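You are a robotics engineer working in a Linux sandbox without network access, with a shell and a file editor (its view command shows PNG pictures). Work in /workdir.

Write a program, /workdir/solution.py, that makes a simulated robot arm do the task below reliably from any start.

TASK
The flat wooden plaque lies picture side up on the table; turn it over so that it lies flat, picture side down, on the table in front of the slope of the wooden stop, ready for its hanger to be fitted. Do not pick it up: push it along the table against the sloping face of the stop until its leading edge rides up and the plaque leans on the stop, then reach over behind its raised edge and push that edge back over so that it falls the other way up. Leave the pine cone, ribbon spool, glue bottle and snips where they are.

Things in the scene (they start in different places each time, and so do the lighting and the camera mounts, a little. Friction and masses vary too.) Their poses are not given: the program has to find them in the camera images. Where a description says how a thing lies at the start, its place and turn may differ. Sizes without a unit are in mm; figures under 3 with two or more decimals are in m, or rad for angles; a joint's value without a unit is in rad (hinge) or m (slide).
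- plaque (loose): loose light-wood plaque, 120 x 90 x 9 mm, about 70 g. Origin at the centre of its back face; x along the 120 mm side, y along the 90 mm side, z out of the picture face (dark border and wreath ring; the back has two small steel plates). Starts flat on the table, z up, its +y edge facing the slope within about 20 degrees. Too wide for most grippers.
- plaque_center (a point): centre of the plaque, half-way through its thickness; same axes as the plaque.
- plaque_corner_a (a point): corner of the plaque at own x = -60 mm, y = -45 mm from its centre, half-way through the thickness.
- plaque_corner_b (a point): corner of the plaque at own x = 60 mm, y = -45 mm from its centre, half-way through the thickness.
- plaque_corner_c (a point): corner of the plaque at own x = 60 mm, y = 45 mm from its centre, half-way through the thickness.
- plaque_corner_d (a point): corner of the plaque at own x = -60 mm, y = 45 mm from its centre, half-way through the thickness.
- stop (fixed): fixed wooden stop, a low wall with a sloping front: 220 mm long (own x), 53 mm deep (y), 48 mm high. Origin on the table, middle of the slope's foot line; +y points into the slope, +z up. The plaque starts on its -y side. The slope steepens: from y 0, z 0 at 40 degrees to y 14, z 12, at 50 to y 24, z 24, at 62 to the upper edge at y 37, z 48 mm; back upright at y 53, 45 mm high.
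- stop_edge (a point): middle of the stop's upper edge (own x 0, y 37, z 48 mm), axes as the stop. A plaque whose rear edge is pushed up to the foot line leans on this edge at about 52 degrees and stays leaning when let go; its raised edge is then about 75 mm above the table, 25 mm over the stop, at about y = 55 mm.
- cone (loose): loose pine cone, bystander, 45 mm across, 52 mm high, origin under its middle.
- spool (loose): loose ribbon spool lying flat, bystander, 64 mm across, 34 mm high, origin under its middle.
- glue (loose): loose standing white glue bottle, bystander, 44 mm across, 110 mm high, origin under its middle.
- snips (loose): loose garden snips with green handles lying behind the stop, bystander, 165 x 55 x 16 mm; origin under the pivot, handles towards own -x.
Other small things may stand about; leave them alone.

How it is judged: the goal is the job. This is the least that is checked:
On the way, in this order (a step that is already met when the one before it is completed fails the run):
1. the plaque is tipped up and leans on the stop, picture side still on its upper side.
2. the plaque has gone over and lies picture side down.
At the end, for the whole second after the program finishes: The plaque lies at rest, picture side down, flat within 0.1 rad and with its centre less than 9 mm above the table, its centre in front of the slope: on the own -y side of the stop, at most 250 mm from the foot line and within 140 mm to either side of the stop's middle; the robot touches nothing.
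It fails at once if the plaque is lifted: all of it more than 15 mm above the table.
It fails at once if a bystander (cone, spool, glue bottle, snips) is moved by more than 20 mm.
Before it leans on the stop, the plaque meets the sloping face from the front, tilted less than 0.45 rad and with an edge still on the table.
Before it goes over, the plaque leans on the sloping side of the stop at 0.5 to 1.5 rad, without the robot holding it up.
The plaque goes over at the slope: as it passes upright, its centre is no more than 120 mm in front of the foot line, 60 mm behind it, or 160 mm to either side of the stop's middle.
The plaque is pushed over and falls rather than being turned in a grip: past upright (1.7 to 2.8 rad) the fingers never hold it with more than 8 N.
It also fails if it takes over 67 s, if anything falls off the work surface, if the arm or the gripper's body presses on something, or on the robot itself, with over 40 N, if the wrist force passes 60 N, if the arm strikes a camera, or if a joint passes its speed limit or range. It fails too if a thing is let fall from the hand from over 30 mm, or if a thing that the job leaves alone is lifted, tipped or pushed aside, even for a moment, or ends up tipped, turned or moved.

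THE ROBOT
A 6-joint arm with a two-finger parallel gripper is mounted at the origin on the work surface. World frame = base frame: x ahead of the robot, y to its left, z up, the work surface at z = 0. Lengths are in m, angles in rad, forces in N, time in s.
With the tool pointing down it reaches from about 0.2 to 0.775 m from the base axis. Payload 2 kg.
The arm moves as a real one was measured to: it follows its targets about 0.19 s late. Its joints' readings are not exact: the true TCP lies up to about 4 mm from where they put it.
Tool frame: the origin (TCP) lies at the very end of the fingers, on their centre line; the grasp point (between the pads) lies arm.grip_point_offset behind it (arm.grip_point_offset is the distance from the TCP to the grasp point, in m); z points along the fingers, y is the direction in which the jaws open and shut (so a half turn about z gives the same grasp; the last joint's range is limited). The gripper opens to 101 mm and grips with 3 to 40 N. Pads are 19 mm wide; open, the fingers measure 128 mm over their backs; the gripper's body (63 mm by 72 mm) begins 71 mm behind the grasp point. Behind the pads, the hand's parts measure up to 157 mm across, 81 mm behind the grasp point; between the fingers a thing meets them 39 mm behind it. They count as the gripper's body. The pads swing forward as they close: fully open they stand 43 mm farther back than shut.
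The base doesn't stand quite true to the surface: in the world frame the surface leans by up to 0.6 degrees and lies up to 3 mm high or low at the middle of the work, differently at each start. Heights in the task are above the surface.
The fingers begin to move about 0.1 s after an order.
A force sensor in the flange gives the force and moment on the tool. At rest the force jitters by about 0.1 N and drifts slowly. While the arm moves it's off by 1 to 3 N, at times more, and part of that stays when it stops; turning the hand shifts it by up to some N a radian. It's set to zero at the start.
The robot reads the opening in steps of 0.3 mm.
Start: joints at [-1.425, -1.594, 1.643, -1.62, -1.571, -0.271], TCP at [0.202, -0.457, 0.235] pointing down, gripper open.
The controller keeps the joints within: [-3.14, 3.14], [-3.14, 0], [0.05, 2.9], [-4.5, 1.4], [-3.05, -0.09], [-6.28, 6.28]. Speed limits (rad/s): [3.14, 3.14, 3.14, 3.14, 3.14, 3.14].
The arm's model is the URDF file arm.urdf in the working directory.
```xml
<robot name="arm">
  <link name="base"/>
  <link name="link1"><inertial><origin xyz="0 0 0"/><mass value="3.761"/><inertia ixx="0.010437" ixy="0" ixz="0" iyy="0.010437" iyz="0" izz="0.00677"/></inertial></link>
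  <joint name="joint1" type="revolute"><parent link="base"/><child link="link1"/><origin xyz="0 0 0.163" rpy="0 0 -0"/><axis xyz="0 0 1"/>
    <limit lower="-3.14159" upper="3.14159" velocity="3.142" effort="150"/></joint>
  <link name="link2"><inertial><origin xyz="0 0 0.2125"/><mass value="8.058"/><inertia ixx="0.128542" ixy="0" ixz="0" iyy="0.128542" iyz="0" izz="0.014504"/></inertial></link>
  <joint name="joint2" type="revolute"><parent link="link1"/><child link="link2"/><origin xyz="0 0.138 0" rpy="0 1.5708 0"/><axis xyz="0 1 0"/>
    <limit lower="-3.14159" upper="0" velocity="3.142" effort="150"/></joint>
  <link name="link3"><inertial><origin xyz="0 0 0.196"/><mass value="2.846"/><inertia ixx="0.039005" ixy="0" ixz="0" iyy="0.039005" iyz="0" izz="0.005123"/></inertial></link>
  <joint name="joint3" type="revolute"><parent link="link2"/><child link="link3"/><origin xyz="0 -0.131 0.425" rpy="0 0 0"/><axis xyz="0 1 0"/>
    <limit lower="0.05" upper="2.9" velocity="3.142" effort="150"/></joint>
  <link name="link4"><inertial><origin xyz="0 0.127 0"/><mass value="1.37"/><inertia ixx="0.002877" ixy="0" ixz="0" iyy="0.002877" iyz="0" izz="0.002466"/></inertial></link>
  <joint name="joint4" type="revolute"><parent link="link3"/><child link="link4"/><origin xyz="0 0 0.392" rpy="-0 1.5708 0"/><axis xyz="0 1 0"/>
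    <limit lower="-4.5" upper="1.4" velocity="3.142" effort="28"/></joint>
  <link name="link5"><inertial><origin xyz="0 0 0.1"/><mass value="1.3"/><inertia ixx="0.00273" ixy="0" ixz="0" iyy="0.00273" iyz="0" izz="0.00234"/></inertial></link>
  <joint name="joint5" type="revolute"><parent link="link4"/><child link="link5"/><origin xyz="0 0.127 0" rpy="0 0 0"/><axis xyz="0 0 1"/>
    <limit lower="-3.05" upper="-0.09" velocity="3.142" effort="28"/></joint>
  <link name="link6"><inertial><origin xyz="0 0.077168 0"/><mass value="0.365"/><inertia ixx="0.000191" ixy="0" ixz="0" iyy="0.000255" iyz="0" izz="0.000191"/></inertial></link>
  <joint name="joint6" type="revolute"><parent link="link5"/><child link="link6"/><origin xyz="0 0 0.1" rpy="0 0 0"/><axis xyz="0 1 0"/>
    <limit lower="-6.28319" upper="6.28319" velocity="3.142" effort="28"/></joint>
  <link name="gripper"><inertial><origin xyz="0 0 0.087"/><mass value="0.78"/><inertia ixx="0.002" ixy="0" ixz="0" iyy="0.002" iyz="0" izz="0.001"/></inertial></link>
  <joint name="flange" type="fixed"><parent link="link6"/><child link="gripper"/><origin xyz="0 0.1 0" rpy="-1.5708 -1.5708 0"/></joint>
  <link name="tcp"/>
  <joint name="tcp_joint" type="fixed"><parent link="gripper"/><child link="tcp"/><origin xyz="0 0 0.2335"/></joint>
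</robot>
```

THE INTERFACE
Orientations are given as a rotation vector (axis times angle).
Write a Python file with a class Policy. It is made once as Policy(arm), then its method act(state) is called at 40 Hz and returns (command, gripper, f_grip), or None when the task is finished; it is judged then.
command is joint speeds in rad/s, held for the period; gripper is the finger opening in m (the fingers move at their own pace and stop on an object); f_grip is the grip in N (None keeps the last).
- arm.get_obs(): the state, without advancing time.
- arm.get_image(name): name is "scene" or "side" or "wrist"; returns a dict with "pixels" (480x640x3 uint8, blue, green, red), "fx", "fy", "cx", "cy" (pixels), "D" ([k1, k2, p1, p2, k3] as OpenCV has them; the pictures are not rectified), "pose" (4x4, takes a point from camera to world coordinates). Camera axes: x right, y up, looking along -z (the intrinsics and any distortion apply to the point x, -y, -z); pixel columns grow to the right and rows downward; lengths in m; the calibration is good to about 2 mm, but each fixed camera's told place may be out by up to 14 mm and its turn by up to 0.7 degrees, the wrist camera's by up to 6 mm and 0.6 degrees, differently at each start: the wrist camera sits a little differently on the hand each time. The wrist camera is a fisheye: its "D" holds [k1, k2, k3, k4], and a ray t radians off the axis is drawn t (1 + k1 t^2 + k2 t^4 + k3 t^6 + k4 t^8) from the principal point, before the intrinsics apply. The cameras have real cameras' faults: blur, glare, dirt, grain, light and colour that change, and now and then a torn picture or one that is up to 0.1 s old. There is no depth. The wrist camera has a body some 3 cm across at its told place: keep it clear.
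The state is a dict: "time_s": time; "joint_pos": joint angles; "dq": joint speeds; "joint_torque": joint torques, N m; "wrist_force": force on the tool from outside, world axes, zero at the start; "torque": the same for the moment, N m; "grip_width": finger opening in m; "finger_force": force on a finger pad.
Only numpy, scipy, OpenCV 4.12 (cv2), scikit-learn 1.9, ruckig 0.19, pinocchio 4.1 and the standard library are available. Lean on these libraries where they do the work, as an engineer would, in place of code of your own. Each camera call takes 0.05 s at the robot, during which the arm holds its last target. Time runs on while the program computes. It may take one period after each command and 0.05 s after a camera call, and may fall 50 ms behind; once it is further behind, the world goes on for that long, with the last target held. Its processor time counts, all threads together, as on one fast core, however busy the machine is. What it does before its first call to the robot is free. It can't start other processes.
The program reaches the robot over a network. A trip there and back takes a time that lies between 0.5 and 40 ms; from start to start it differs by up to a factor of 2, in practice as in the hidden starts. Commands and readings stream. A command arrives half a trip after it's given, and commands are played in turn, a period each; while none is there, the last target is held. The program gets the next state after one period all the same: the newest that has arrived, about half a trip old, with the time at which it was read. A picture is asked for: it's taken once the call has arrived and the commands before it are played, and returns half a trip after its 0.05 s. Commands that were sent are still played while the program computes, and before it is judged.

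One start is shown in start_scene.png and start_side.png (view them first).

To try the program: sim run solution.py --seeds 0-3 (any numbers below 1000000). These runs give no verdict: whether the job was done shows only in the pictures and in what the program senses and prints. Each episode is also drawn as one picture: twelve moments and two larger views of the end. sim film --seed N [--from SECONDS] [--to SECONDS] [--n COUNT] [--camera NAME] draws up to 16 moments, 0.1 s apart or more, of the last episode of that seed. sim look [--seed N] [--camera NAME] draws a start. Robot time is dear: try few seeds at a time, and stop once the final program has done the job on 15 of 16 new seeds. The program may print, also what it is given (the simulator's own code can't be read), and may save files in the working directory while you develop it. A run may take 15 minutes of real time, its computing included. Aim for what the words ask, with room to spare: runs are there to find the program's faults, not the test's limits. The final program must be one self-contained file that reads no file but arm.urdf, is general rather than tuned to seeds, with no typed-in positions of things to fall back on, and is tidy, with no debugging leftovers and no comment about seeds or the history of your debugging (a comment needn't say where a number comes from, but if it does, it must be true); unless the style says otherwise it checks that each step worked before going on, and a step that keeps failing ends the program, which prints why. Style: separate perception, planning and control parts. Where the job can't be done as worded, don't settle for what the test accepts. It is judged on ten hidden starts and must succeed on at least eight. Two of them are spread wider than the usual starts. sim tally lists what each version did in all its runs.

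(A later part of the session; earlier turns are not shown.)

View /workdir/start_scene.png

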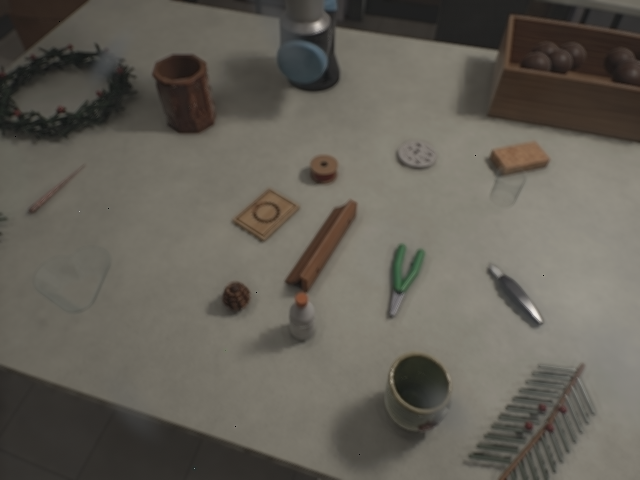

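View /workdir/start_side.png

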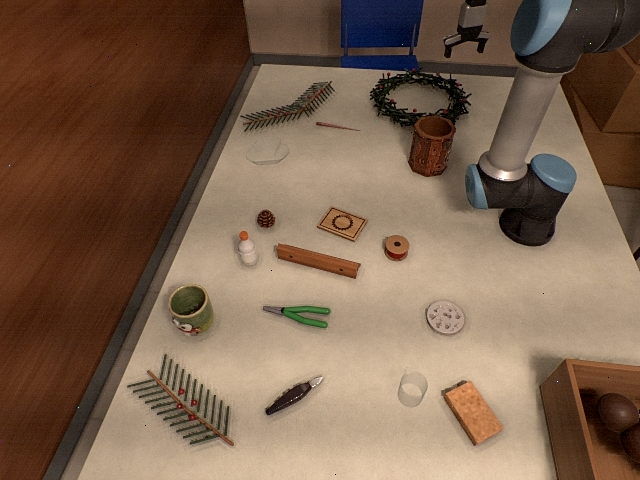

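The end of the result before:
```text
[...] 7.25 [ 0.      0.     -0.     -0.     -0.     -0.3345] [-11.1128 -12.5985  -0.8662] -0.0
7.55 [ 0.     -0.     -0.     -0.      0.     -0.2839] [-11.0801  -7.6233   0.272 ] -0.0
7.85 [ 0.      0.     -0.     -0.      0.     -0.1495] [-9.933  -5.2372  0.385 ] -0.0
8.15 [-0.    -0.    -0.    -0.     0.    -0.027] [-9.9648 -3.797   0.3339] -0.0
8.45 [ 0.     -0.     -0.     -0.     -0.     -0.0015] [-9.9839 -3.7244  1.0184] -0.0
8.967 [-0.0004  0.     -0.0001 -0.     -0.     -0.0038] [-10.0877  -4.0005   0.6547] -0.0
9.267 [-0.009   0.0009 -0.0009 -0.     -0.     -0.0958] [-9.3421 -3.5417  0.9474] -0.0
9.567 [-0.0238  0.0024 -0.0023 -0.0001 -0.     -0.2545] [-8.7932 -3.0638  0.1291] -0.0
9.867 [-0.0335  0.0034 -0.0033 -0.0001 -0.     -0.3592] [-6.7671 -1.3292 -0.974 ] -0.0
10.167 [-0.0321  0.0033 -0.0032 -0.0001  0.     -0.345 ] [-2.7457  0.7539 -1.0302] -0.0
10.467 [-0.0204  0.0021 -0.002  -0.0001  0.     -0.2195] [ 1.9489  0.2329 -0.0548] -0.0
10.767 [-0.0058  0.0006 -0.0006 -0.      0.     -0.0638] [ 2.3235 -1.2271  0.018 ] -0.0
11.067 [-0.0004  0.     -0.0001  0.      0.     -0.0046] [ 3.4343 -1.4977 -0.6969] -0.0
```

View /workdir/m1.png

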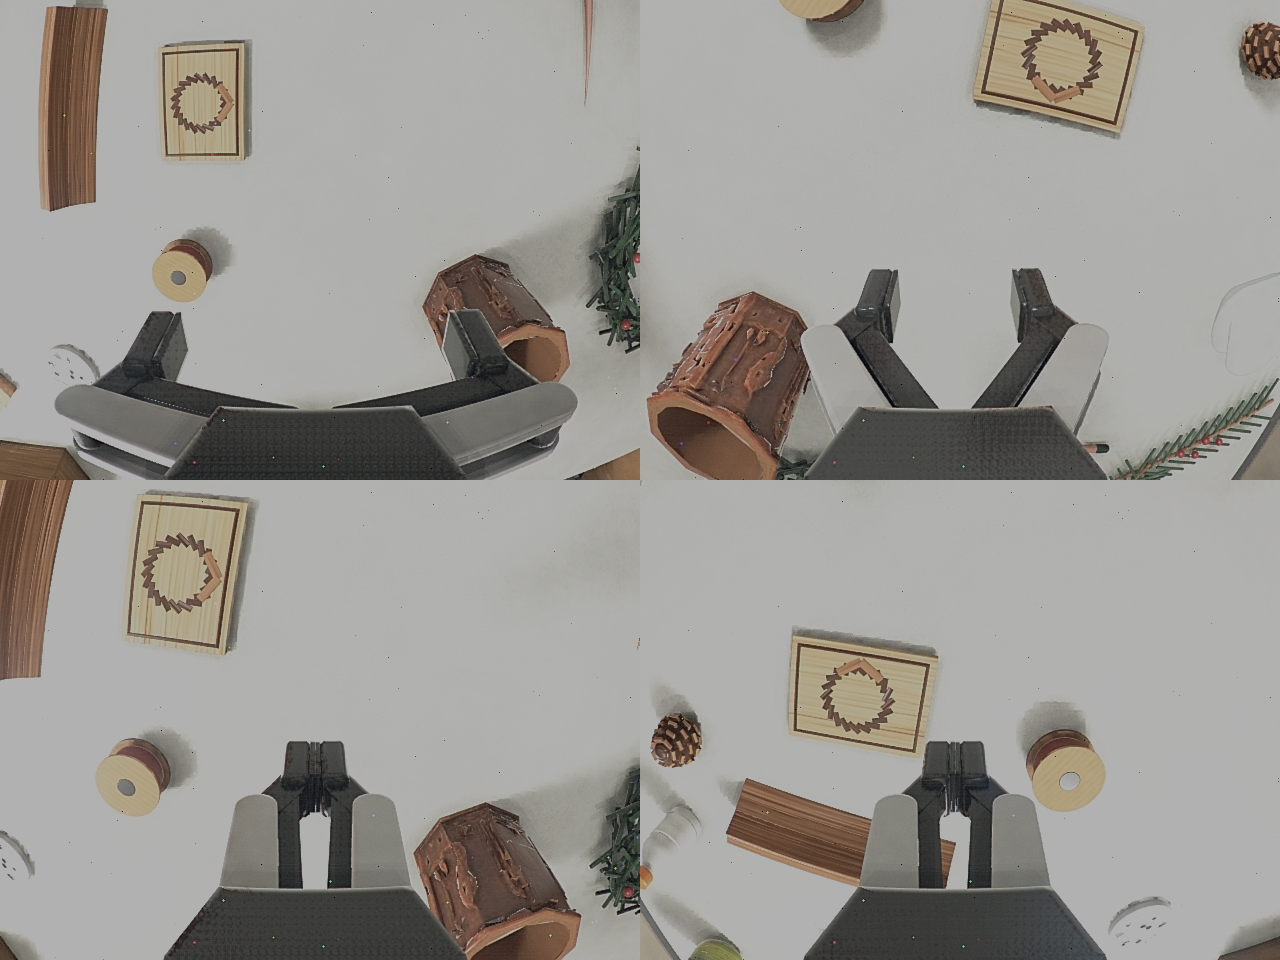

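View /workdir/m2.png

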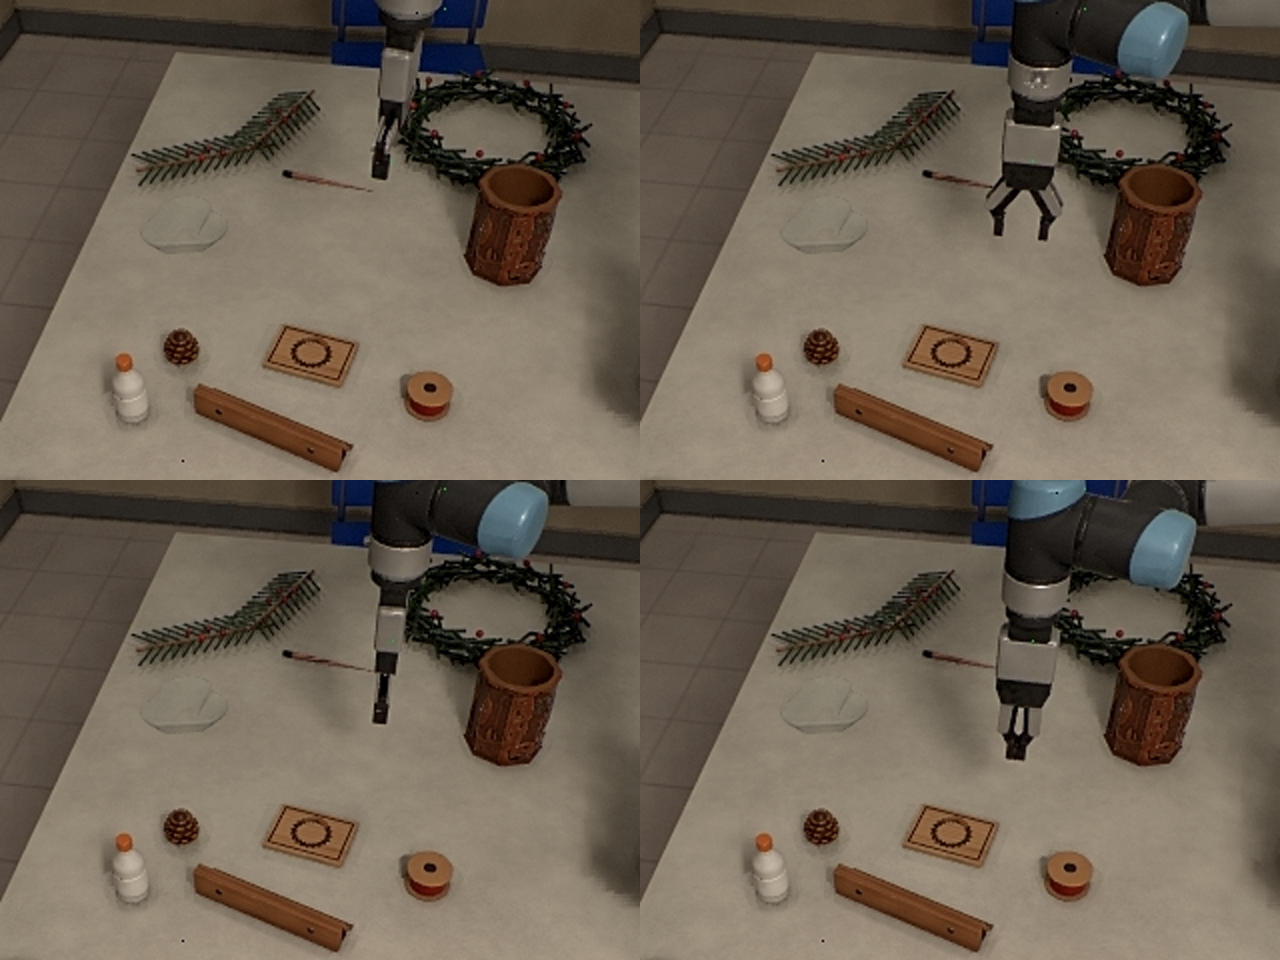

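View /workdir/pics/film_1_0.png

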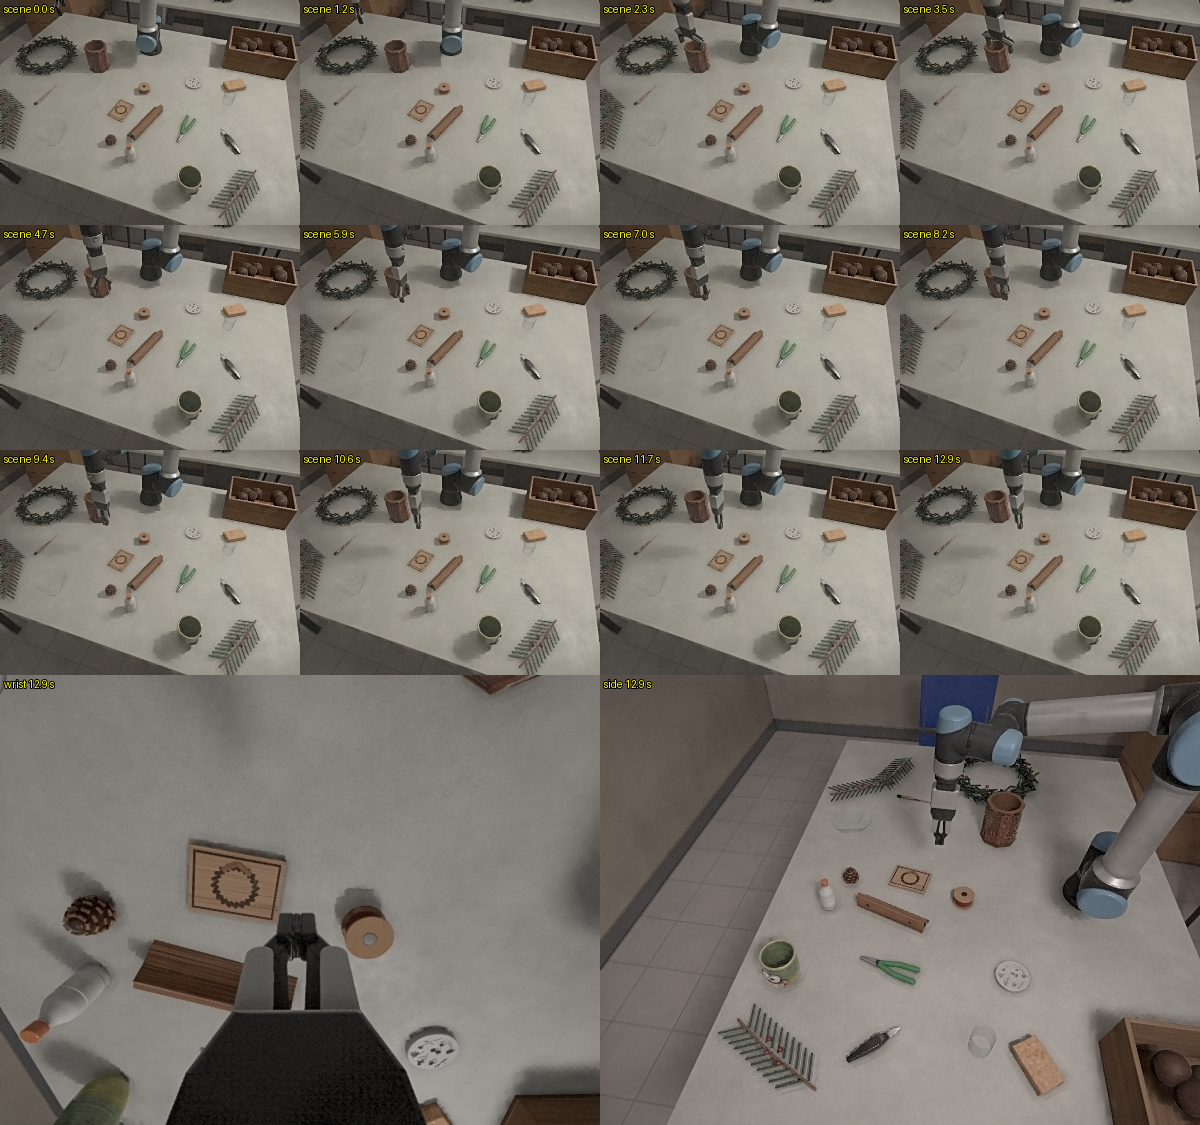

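```bash
cd /workdir; cat > dev/common.py <<'E'
import numpy as np, cv2
def project(im,P):
    T=im['pose']; c=(P-T[:3,3])@T[:3,:3]*[1,-1,-1]; D=im['D']
    if len(D)==4:
        r=np.hypot(c[...,0],c[...,1])+1e-12; t=np.arctan2(r,c[...,2]); t2=t*t
        s=t*(1+t2*(D[0]+t2*(D[1]+t2*(D[2]+t2*D[3]))))/r; x=c[...,0]*s;y=c[...,1]*s
    else:
        x=c[...,0]/c[...,2];y=c[...,1]/c[...,2];r=x*x+y*y;k=1+r*(D[0]+r*(D[1]+r*D[4]))
        x,y=x*k+2*D[2]*x*y+D[3]*(r+2*x*x),y*k+D[2]*(r+2*y*y)+2*D[3]*x*y
    return np.stack([im['fx']*x+im['cx'],im['fy']*y+im['cy']],-1)
def ortho(im,x0,x1,y0,y1,z,res):
    X,Y=np.meshgrid(np.arange(x0,x1,res),np.arange(y1,y0,-res))
    uv=project(im,np.stack([X,Y,X*0+z],-1)).astype('f4')
    return cv2.remap(im['pixels'],uv[...,0],uv[...,1],cv2.INTER_CUBIC)
E
python -c "
import sys;sys.path.insert(0,'dev')
from common import *
import pickle
rec,log=pickle.load(open('data/p1.pkl','rb'))
W=[r for r in rec if r['name']=='wrist'][1:]
O=[ortho(r,.4,.7,-.02,.28,.009,.0004) for r in [W[0],W[2],W[3],rec[0]]]
cv2.imwrite('m1.png',np.vstack([np.hstack(O[:2]),np.hstack(O[2:])]))
"
time (for s in $(seq 10 41); do for c in scene side; do f=$(sim look --seed $s --camera $c | awk '{print $2}'); mv $f data/look_${s}_$c.png; done; done)
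i=1; for s in 0 1 2 3 4 5; do for c in scene side; do cp pics/look_$i.png data/look_${s}_$c.png; i=$((i+1)); done; done
```

View /workdir/m1.png

```text

real	4m36.794s
user	0m3.404s
sys	0m1.352s
```

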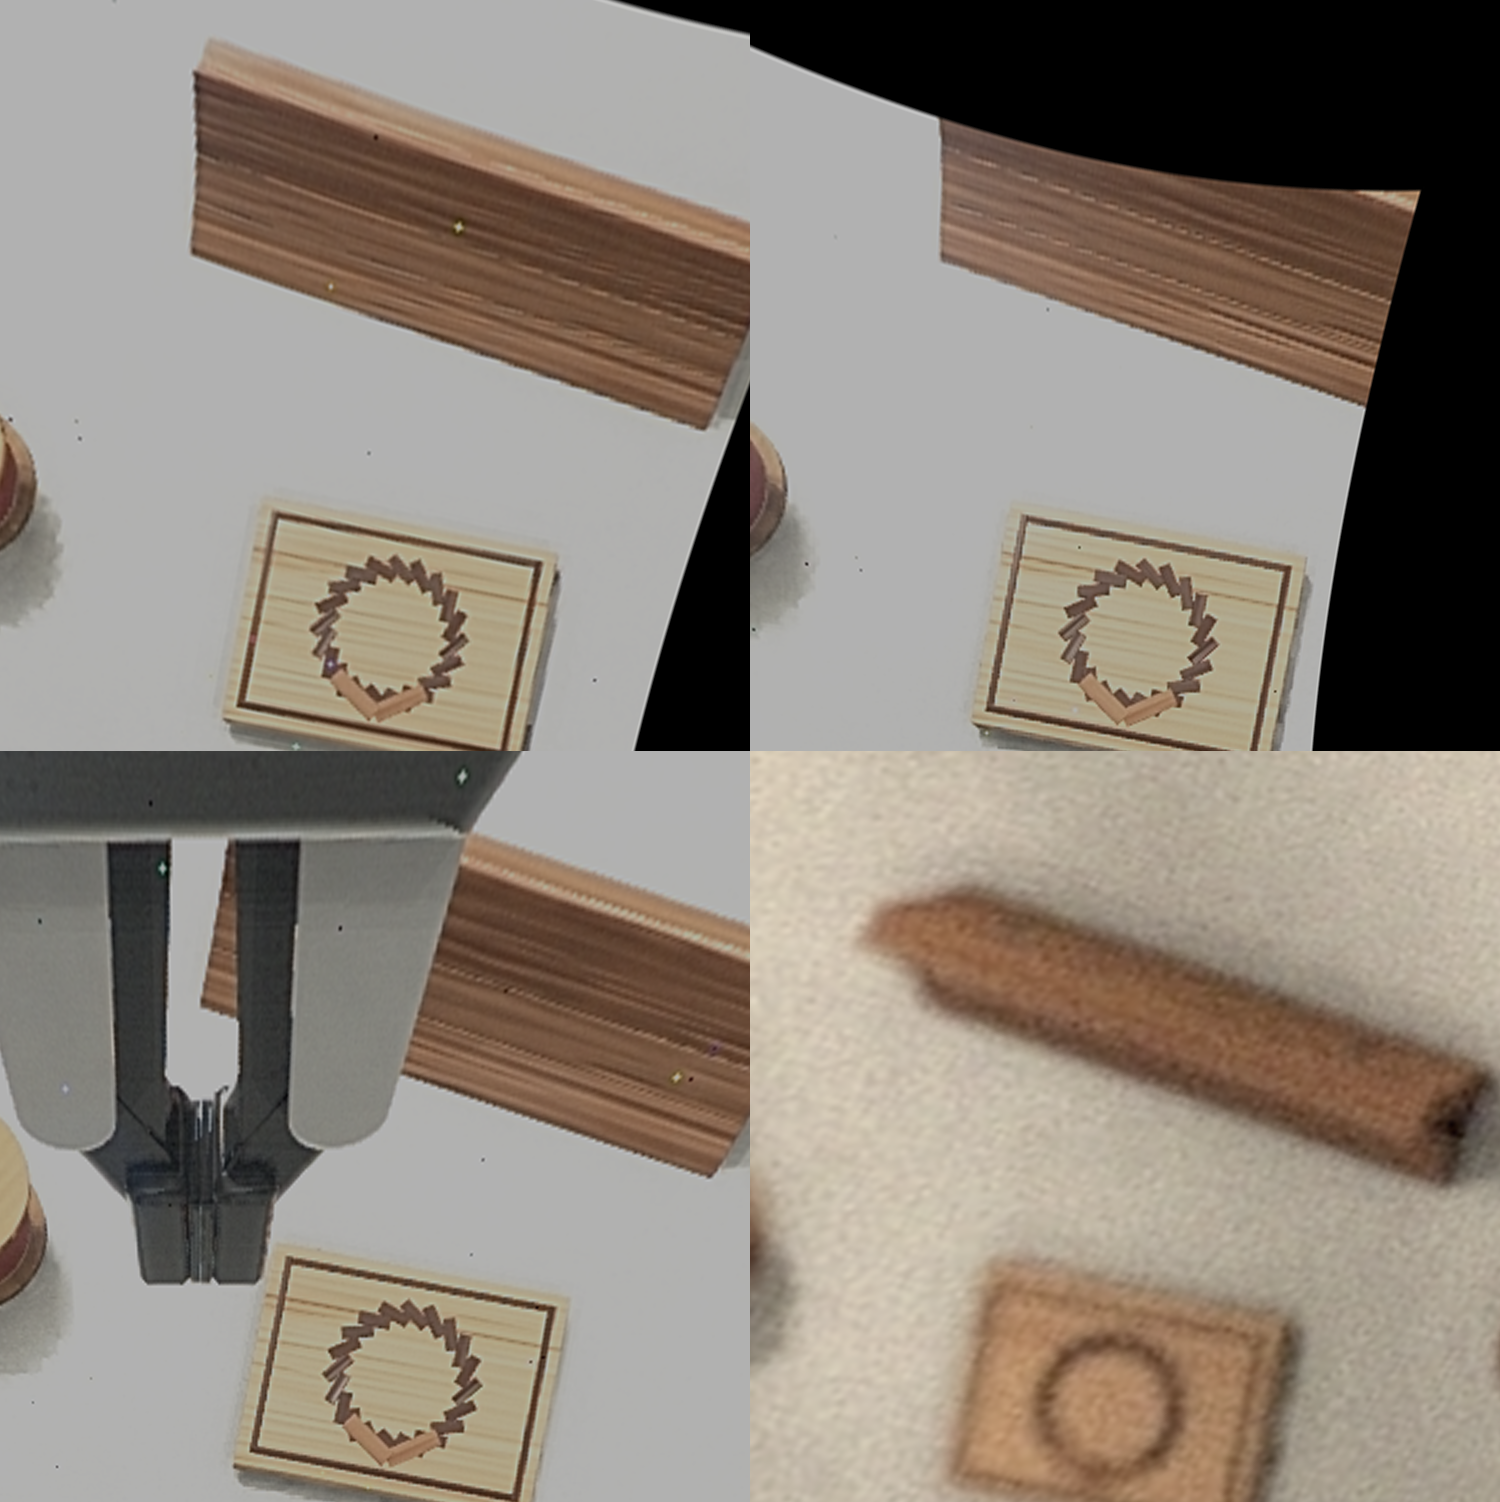

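```bash
cd /workdir; cat > dev/a_head.py <<'E'
"""Turn the plaque over: push it up the stop's slope until it leans, then tip it back.

Perception  finds plaque and stop in the fixed cameras and refines them in the wrist camera.
Planning    turns those poses into fingertip paths.
Control     plays the paths on the arm and watches the wrist force.
Policy      runs the steps in order and checks each one.

Lengths are in m, angles in rad. A planar pose is (x, y, yaw).
"""
from dataclasses import dataclass, replace

import cv2
import numpy as np
import pinocchio as pin
from ruckig import InputParameter, Ruckig, Trajectory
from scipy.optimize import least_squares
from scipy.spatial.transform import Rotation

cv2.setNumThreads(1)

# ------------------------------------------------------------------ geometry

PLAQUE_HALF_X, PLAQUE_HALF_Y, PLAQUE_THICK = 0.060, 0.045, 0.009
BORDER_INSET, BORDER_WIDTH = 0.0065, 0.003      # the picture's dark frame
WREATH_RADIUS, WREATH_WIDTH = 0.0265, 0.008
STOP_HALF_X = 0.110
STOP_PROFILE = np.array([[0, 0], [14, 12], [24, 24], [37, 48], [53, 45], [53, 0]]) / 1000  # y, z
STOP_EDGE_Y, STOP_EDGE_Z = STOP_PROFILE[3]


class StepFailed(Exception):
    """A step did not work and cannot be repeated with any hope."""


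def wrap(angle, period=2 * np.pi):
    return (angle + period / 2) % period - period / 2


def transform(position, rotvec=(0, 0, 0)):
    matrix = np.eye(4)
    matrix[:3, :3] = cv2.Rodrigues(np.array(rotvec, float))[0]
    matrix[:3, 3] = position
    return matrix


def planar(pose, z=0.0):
    return transform((pose[0], pose[1], z), (0, 0, pose[2]))


def apply(matrix, points):
    return np.asarray(points) @ matrix[:3, :3].T + matrix[:3, 3]


def relative(frame, pose):
    """A planar pose as seen from a planar frame."""
    x, y, _ = apply(np.linalg.inv(planar(frame)), (pose[0], pose[1], 0))
    return np.array([x, y, wrap(pose[2] - frame[2])])


E
cat > dev/b_coarse.py <<'E'
# ---------------------------------------------------------------- perception

class View:
    """One calibrated picture."""

    def __init__(self, image):
        self.pose = np.array(image["pose"])
        self.focal = np.array([image["fx"], image["fy"]])
        self.centre = np.array([image["cx"], image["cy"]])
        self.distortion = np.array(image["D"], float)
        pixels = cv2.medianBlur(np.ascontiguousarray(image["pixels"]), 3).astype(np.float32)
        blue, green, red = cv2.split(np.log(cv2.GaussianBlur(pixels, (0, 0), 0.7) + 8))
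        self.warmth = red - blue            # high on wood, nearly blind to shadows
        self.brightness = (red + green) / 2

    def project(self, points, pose=None):
        """Pixels of world points."""
        pose = self.pose if pose is None else pose
        rays = (np.reshape(points, (-1, 3)) - pose[:3, 3]) @ pose[:3, :3] * (1, -1, -1)
        flat = rays[:, :2] / np.maximum(rays[:, 2:], 1e-3)
        if len(self.distortion) == 4:
            flat = cv2.fisheye.distortPoints(flat[None], np.eye(3), self.distortion)[0]
        else:
            k1, k2, p1, p2, k3 = self.distortion
            x, y = flat.T
            r2 = np.minimum(x * x + y * y, 1.0)
            flat = flat * (1 + r2 * (k1 + r2 * (k2 + r2 * k3)))[:, None] + np.c_[
                2 * p1 * x * y + p2 * (r2 + 2 * x * x), 2 * p2 * x * y + p1 * (r2 + 2 * y * y)]
        return (flat * self.focal + self.centre).reshape(np.shape(points)[:-1] + (2,))


def sample(channel, pixels):
    pixels = pixels.astype(np.float32)
    return cv2.remap(channel, pixels[..., 0], pixels[..., 1], cv2.INTER_LINEAR,
                     borderMode=cv2.BORDER_REPLICATE)


def soft_box(x, y, half_x, half_y, blur):
    return np.clip(0.5 - np.maximum(abs(x) - half_x, abs(y) - half_y) / blur, 0, 1)


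def picture_pattern(x, y, blur):
    """1 where the picture face is dark, 0 where it is bare wood."""
    half_x, half_y, w = PLAQUE_HALF_X - BORDER_INSET, PLAQUE_HALF_Y - BORDER_INSET, BORDER_WIDTH / 2
    border = soft_box(x, y, half_x + w, half_y + w, blur) - soft_box(x, y, half_x - w, half_y - w, blur)
    return border + np.clip(0.5 - (abs(np.hypot(x, y) - WREATH_RADIUS) - WREATH_WIDTH / 2) / blur, 0, 1)


class TableSearch:
    """Template search on a top-down grid of the table."""

    def __init__(self, low, high, cell):
        self.cell = cell
        self.x, self.y = np.meshgrid(np.arange(low[0], high[0], cell), np.arange(low[1], high[1], cell))
        self.yaws = np.radians(np.arange(0, 180, 5))

    def _top_down(self, view, z):
        pixels = view.project(np.dstack([self.x, self.y, np.full_like(self.x, z)]))
        return sample(view.warmth, pixels), sample(view.brightness, pixels)

    def _own_axes(self, radius, yaw):
        steps = np.arange(-round(radius / self.cell), round(radius / self.cell) + 1) * self.cell
        x, y = np.meshgrid(steps, steps)
        return x * np.cos(yaw) + y * np.sin(yaw), y * np.cos(yaw) - x * np.sin(yaw)

    @staticmethod
    def _correlate(image, template, support, noise):
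        """Normalised correlation within the support, damped where the image is featureless."""
        weight = support / support.sum()
        template = template - (template * weight).sum()
        template = template / np.sqrt((template ** 2 * weight).sum())
        mean, square, match = (cv2.filter2D(i, -1, k.astype(np.float32)) for i, k in (
            (image, weight), (image * image, weight), (image, template * weight)))
        return match / np.sqrt(np.maximum(square - mean * mean, 0) + noise ** 2)

    def plaque_scores(self, view, picture_up=True):
        warmth, brightness = self._top_down(view, PLAQUE_THICK)
        scores = []
        for yaw in self.yaws:
            x, y = self._own_axes(0.09, yaw)
            score = self._correlate(warmth, soft_box(x, y, PLAQUE_HALF_X, PLAQUE_HALF_Y, 0.008),
                                    soft_box(x, y, PLAQUE_HALF_X + 0.015, PLAQUE_HALF_Y + 0.015, 0.004), 0.04)
            if picture_up:
                inside = soft_box(x, y, PLAQUE_HALF_X - 0.012, PLAQUE_HALF_Y - 0.009, 0.004)
                score = (score + self._correlate(brightness, -picture_pattern(x, y, 0.008), inside, 0.03)) / 2
            scores.append(score)
        return np.array(scores)

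    def stop_scores(self, view):
        """Scores for the middle of the stop's body, seen as a bar of wood."""
        warmth, brightness = self._top_down(view, STOP_EDGE_Z / 2)
        wood = warmth - 0.5 * brightness
        scores = []
        for yaw in self.yaws:
            x, y = self._own_axes(0.14, yaw)
            scores.append(self._correlate(wood, soft_box(x, y, STOP_HALF_X, 0.026, 0.012),
                                          soft_box(x, y, STOP_HALF_X + 0.02, 0.055, 0.004), 0.06))
        return np.array(scores)

    def best(self, score_sets, slack):
        """The pose on which all cameras agree, each within its calibration slack, and its score."""
        reach = round(slack / self.cell)
        kernel = np.ones((2 * reach + 1,) * 2, np.uint8)
        total = np.mean([[cv2.dilate(layer, kernel) for layer in s] for s in score_sets], axis=0)
        k, row, col = np.unravel_index(total.argmax(), total.shape)
        window = np.s_[max(row - reach, 0):row + reach + 1, max(col - reach, 0):col + reach + 1]
        peaks = [scores[k][window].argmax() for scores in score_sets]
        x, y = (grid[window].ravel()[peaks].mean() for grid in (self.x, self.y))
        return np.array([x, y, self.yaws[k]]), float(total.max())


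E
cat > dev/t_coarse.py <<'E'
import pickle,glob,time
exec(open('dev/a_head.py').read()+open('dev/b_coarse.py').read())
np.set_printoptions(precision=3,suppress=True,linewidth=200)
rec,_=pickle.load(open('data/p1.pkl','rb'))
S=TableSearch((.15,-.4),(.85,.55),.004)
tiles=[]
for s in list(range(6))+list(range(10,42)):
    V=[View(dict(r,pixels=cv2.imread(f'data/look_{s}_{r["name"]}.png'))) for r in rec[:2]]
    t=time.process_time()
    PS=[S.plaque_scores(v) for v in V]; SS=[S.stop_scores(v) for v in V]
    t=time.process_time()-t
    out=[]
    for i in range(2):
        p,a=S.best([PS[i]],0); st,b=S.best([SS[i]],0)
        if relative(st,p)[1]>0: st[2]=wrap(st[2]+np.pi)
        r=relative(st,p); r[2]=wrap(r[2],np.pi); r[1]+=.03
        def second(sc,p):
            m=sc.max(0).copy(); m[np.hypot(S.x-p[0],S.y-p[1])<.1]=0; return m.max()
        out+=[p[:2],st,r,np.array([a,second(PS[i],p),b,second(SS[i],st)])]
    print(s,*out[1:4],'|',*out[5:],round(t,2))
    import sys; sys.path.insert(0,'dev'); from common import ortho
    X,Y=np.meshgrid(np.arange(-.25,.25,.0016),np.arange(.16,-.3,-.0016))
    im=cv2.imread(f'data/look_{s}_side.png')
    tiles.append(sample(im,V[1].project(apply(planar(st),np.dstack([X,Y,X*0+.02])))))
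tiles+=[tiles[0]*0]*4
cv2.imwrite('m1.png',np.vstack([np.hstack(tiles[i:i+7]) for i in range(0,42,7)]))
E
python dev/t_coarse.py
```

View /workdir/m1.png

```text
0 [ 0.59   0.172 -0.349] [ 0.011 -0.128  0.175] [0.867 0.52  0.929 0.632] | [ 0.594  0.192 -0.349] [ 0.02  -0.129  0.175] [0.843 0.546 0.962 0.575] 8.19
1 [0.546 0.148 0.349] [-0.02  -0.154 -0.087] [0.877 0.495 0.923 0.681] | [0.534 0.164 0.349] [-0.005 -0.16   0.   ] [0.852 0.514 0.963 0.579] 8.19
2 [ 0.554  0.232 -0.262] [-0.006 -0.133 -0.262] [0.874 0.533 0.921 0.698] | [ 0.566  0.236 -0.262] [-0.001 -0.136 -0.262] [0.825 0.504 0.96  0.566] 8.12
3 [0.486 0.196 0.087] [-0.036 -0.148 -0.175] [0.871 0.526 0.887 0.7  ] | [0.506 0.224 0.087] [-0.024 -0.153 -0.175] [0.787 0.524 0.959 0.586] 7.7
4 [ 0.598  0.256 -0.262] [-0.004 -0.157 -0.175] [0.777 0.479 0.83  0.677] | [ 0.598  0.304 -0.175] [-0.002 -0.165 -0.262] [0.8   0.499 0.915 0.647] 6.55
5 [ 0.566  0.192 -0.175] [-0.035 -0.163 -0.262] [0.883 0.504 0.817 0.748] | [ 0.57   0.216 -0.087] [-0.027 -0.161 -0.262] [0.823 0.492 0.953 0.576] 5.99
10 [ 0.506  0.14  -0.262] [-0.013 -0.185  0.175] [0.871 0.498 0.826 0.612] | [ 0.534  0.172 -0.262] [ 0.001 -0.173  0.175] [0.827 0.515 0.955 0.568] 7.21
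11 [ 0.626  0.088 -0.349] [-0.026 -0.133 -0.262] [0.86  0.515 0.901 0.624] | [ 0.646  0.092 -0.262] [-0.017 -0.14  -0.262] [0.815 0.493 0.931 0.597] 7.6
12 [ 0.566  0.324 -0.262] [-0.014 -0.164 -0.262] [0.895 0.512 0.815 0.654] | [ 0.554  0.292 -0.175] [-0.016 -0.176 -0.262] [0.799 0.452 0.876 0.583] 7.32
13 [ 0.634  0.22  -0.175] [-0.018 -0.119 -0.262] [0.886 0.518 0.864 0.706] | [ 0.622  0.24  -0.175] [-0.017 -0.127 -0.262] [0.852 0.493 0.964 0.585] 8.15
14 [0.45  0.228 0.262] [-0.005 -0.143  0.175] [0.798 0.519 0.863 0.65 ] | [0.466 0.264 0.262] [ 0.01  -0.151  0.175] [0.858 0.505 0.945 0.627] 8.09
15 [ 0.63   0.14  -0.262] [-0.009 -0.184 -0.175] [0.885 0.503 0.864 0.677] | [ 0.626  0.156 -0.349] [ 0.008 -0.18  -0.087] [0.794 0.496 0.783 0.628] 8.22
16 [ 0.594  0.144 -0.087] [ 0.014 -0.178  0.175] [0.849 0.501 0.789 0.727] | [0.634 0.152 0.   ] [ 0.    -0.194  0.175] [0.828 0.441 0.911 0.498] 7.99
17 [0.578 0.04  0.   ] [-0.044 -0.154  0.   ] [0.855 0.494 0.841 0.69 ] | [ 0.546  0.052 -0.087] [-0.011 -0.168  0.175] [0.837 0.526 0.946 0.621] 7.44
18 [ 0.558  0.172 -0.262] [ 0.012 -0.153  0.   ] [0.713 0.441 0.824 0.729] | [ 0.55   0.176 -0.262] [ 0.021 -0.155  0.087] [0.76  0.51  0.957 0.591] 6.9
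19 [ 0.542  0.324 -0.262] [-0.026 -0.134  0.   ] [0.85  0.507 0.794 0.669] | [ 0.554  0.332 -0.262] [-0.012 -0.143  0.   ] [0.804 0.493 0.866 0.599] 5.8
20 [0.506 0.1   0.087] [-0.022 -0.177  0.262] [0.719 0.527 0.808 0.638] | [0.534 0.1   0.087] [-0.012 -0.194  0.262] [0.797 0.494 0.932 0.616] 6.08
21 [ 0.59   0.192 -0.262] [ 0.035 -0.118 -0.175] [0.837 0.523 0.75  0.52 ] | [ 0.63   0.228 -0.262] [ 0.004 -0.122 -0.262] [0.835 0.511 0.929 0.62 ] 6.64
22 [0.622 0.144 0.087] [-0.021 -0.113  0.175] [0.873 0.521 0.893 0.743] | [0.606 0.136 0.175] [-0.003 -0.128  0.175] [0.84  0.501 0.957 0.599] 6.88
23 [ 0.662  0.14  -0.349] [ 0.017 -0.134 -0.175] [0.872 0.519 0.931 0.614] | [ 0.67   0.104 -0.262] [ 0.019 -0.147 -0.087] [0.872 0.492 0.927 0.542] 6.86
24 [0.578 0.052 0.   ] [-0.008 -0.15  -0.262] [0.861 0.527 0.923 0.686] | [0.586 0.04  0.087] [-0.004 -0.158 -0.262] [0.855 0.503 0.949 0.577] 7.4
25 [ 0.534  0.02  -0.175] [-0.013 -0.175  0.175] [0.871 0.503 0.865 0.751] | [ 0.53   0.004 -0.087] [-0.021 -0.189  0.175] [0.815 0.51  0.918 0.638] 7.98
26 [0.598 0.088 0.175] [ 0.002 -0.145 -0.175] [0.872 0.521 0.912 0.721] | [0.57  0.092 0.175] [ 0.009 -0.15  -0.262] [0.806 0.55  0.957 0.588] 8.04
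27 [ 0.526  0.06  -0.175] [ 0.004 -0.132 -0.175] [0.857 0.494 0.872 0.765] | [ 0.494  0.024 -0.087] [ 0.016 -0.149 -0.262] [0.844 0.519 0.926 0.604] 7.83
28 [ 0.594  0.156 -0.349] [-0.019 -0.164  0.262] [0.865 0.525 0.888 0.547] | [ 0.582  0.164 -0.349] [-0.012 -0.17   0.262] [0.81  0.482 0.907 0.715] 6.73
29 [ 0.55   0.212 -0.175] [-0.025 -0.173 -0.087] [0.829 0.485 0.882 0.672] | [ 0.534  0.192 -0.087] [-0.029 -0.193 -0.087] [0.851 0.54  0.951 0.578] 6.35
30 [0.634 0.256 0.087] [ 0.002 -0.127 -0.262] [0.86  0.51  0.877 0.571] | [0.598 0.26  0.087] [ 0.014 -0.136 -0.175] [0.853 0.492 0.916 0.596] 6.96
31 [0.626 0.028 0.   ] [-0.008 -0.178 -0.175] [0.84  0.478 0.853 0.621] | [0.598 0.048 0.   ] [ 0.004 -0.182 -0.262] [0.808 0.503 0.935 0.729] 8.02
32 [ 0.506  0.288 -0.087] [-0.011 -0.12   0.087] [0.875 0.551 0.892 0.652] | [ 0.542  0.3   -0.087] [ 0.006 -0.126  0.087] [0.867 0.515 0.969 0.587] 7.89
33 [ 0.614  0.256 -0.175] [-0.008 -0.154  0.   ] [0.859 0.49  0.899 0.729] | [ 0.638  0.232 -0.175] [ 0.003 -0.169  0.087] [0.885 0.523 0.953 0.614] 6.71
34 [0.502 0.196 0.087] [-0.014 -0.133  0.262] [0.884 0.527 0.825 0.684] | [0.538 0.212 0.175] [ 0.002 -0.145  0.262] [0.872 0.488 0.919 0.612] 6.25
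35 [0.586 0.108 0.349] [-0.036 -0.174  0.262] [0.88  0.496 0.913 0.649] | [0.566 0.148 0.349] [-0.022 -0.183  0.262] [0.827 0.507 0.963 0.604] 6.4
36 [ 0.526  0.128 -0.087] [ 0.011 -0.146  0.262] [0.843 0.492 0.902 0.7  ] | [0.506 0.14  0.   ] [ 0.004 -0.158  0.262] [0.849 0.482 0.921 0.586] 7.14
37 [0.542 0.064 0.175] [-0.023 -0.145 -0.262] [0.865 0.487 0.884 0.601] | [0.534 0.088 0.175] [-0.009 -0.159 -0.262] [0.84  0.51  0.964 0.666] 7.72
38 [0.554 0.184 0.087] [ 0.022 -0.181  0.   ] [0.876 0.525 0.783 0.734] | [0.558 0.164 0.175] [ 0.018 -0.192  0.   ] [0.846 0.499 0.883 0.661] 7.38
39 [ 0.626  0.168 -0.087] [ 0.002 -0.134 -0.175] [0.876 0.518 0.864 0.645] | [ 0.61   0.172 -0.087] [ 0.003 -0.146 -0.175] [0.812 0.484 0.854 0.575] 7.31
40 [ 0.534  0.136 -0.349] [-0.002 -0.128 -0.087] [0.865 0.527 0.871 0.709] | [ 0.534  0.144 -0.262] [ 0.003 -0.135 -0.087] [0.847 0.531 0.966 0.582] 6.76
41 [0.494 0.284 0.262] [-0.    -0.156  0.   ] [0.905 0.538 0.891 0.66 ] | [0.474 0.304 0.175] [ 0.023 -0.165  0.087] [0.853 0.515 0.895 0.635] 6.66
```

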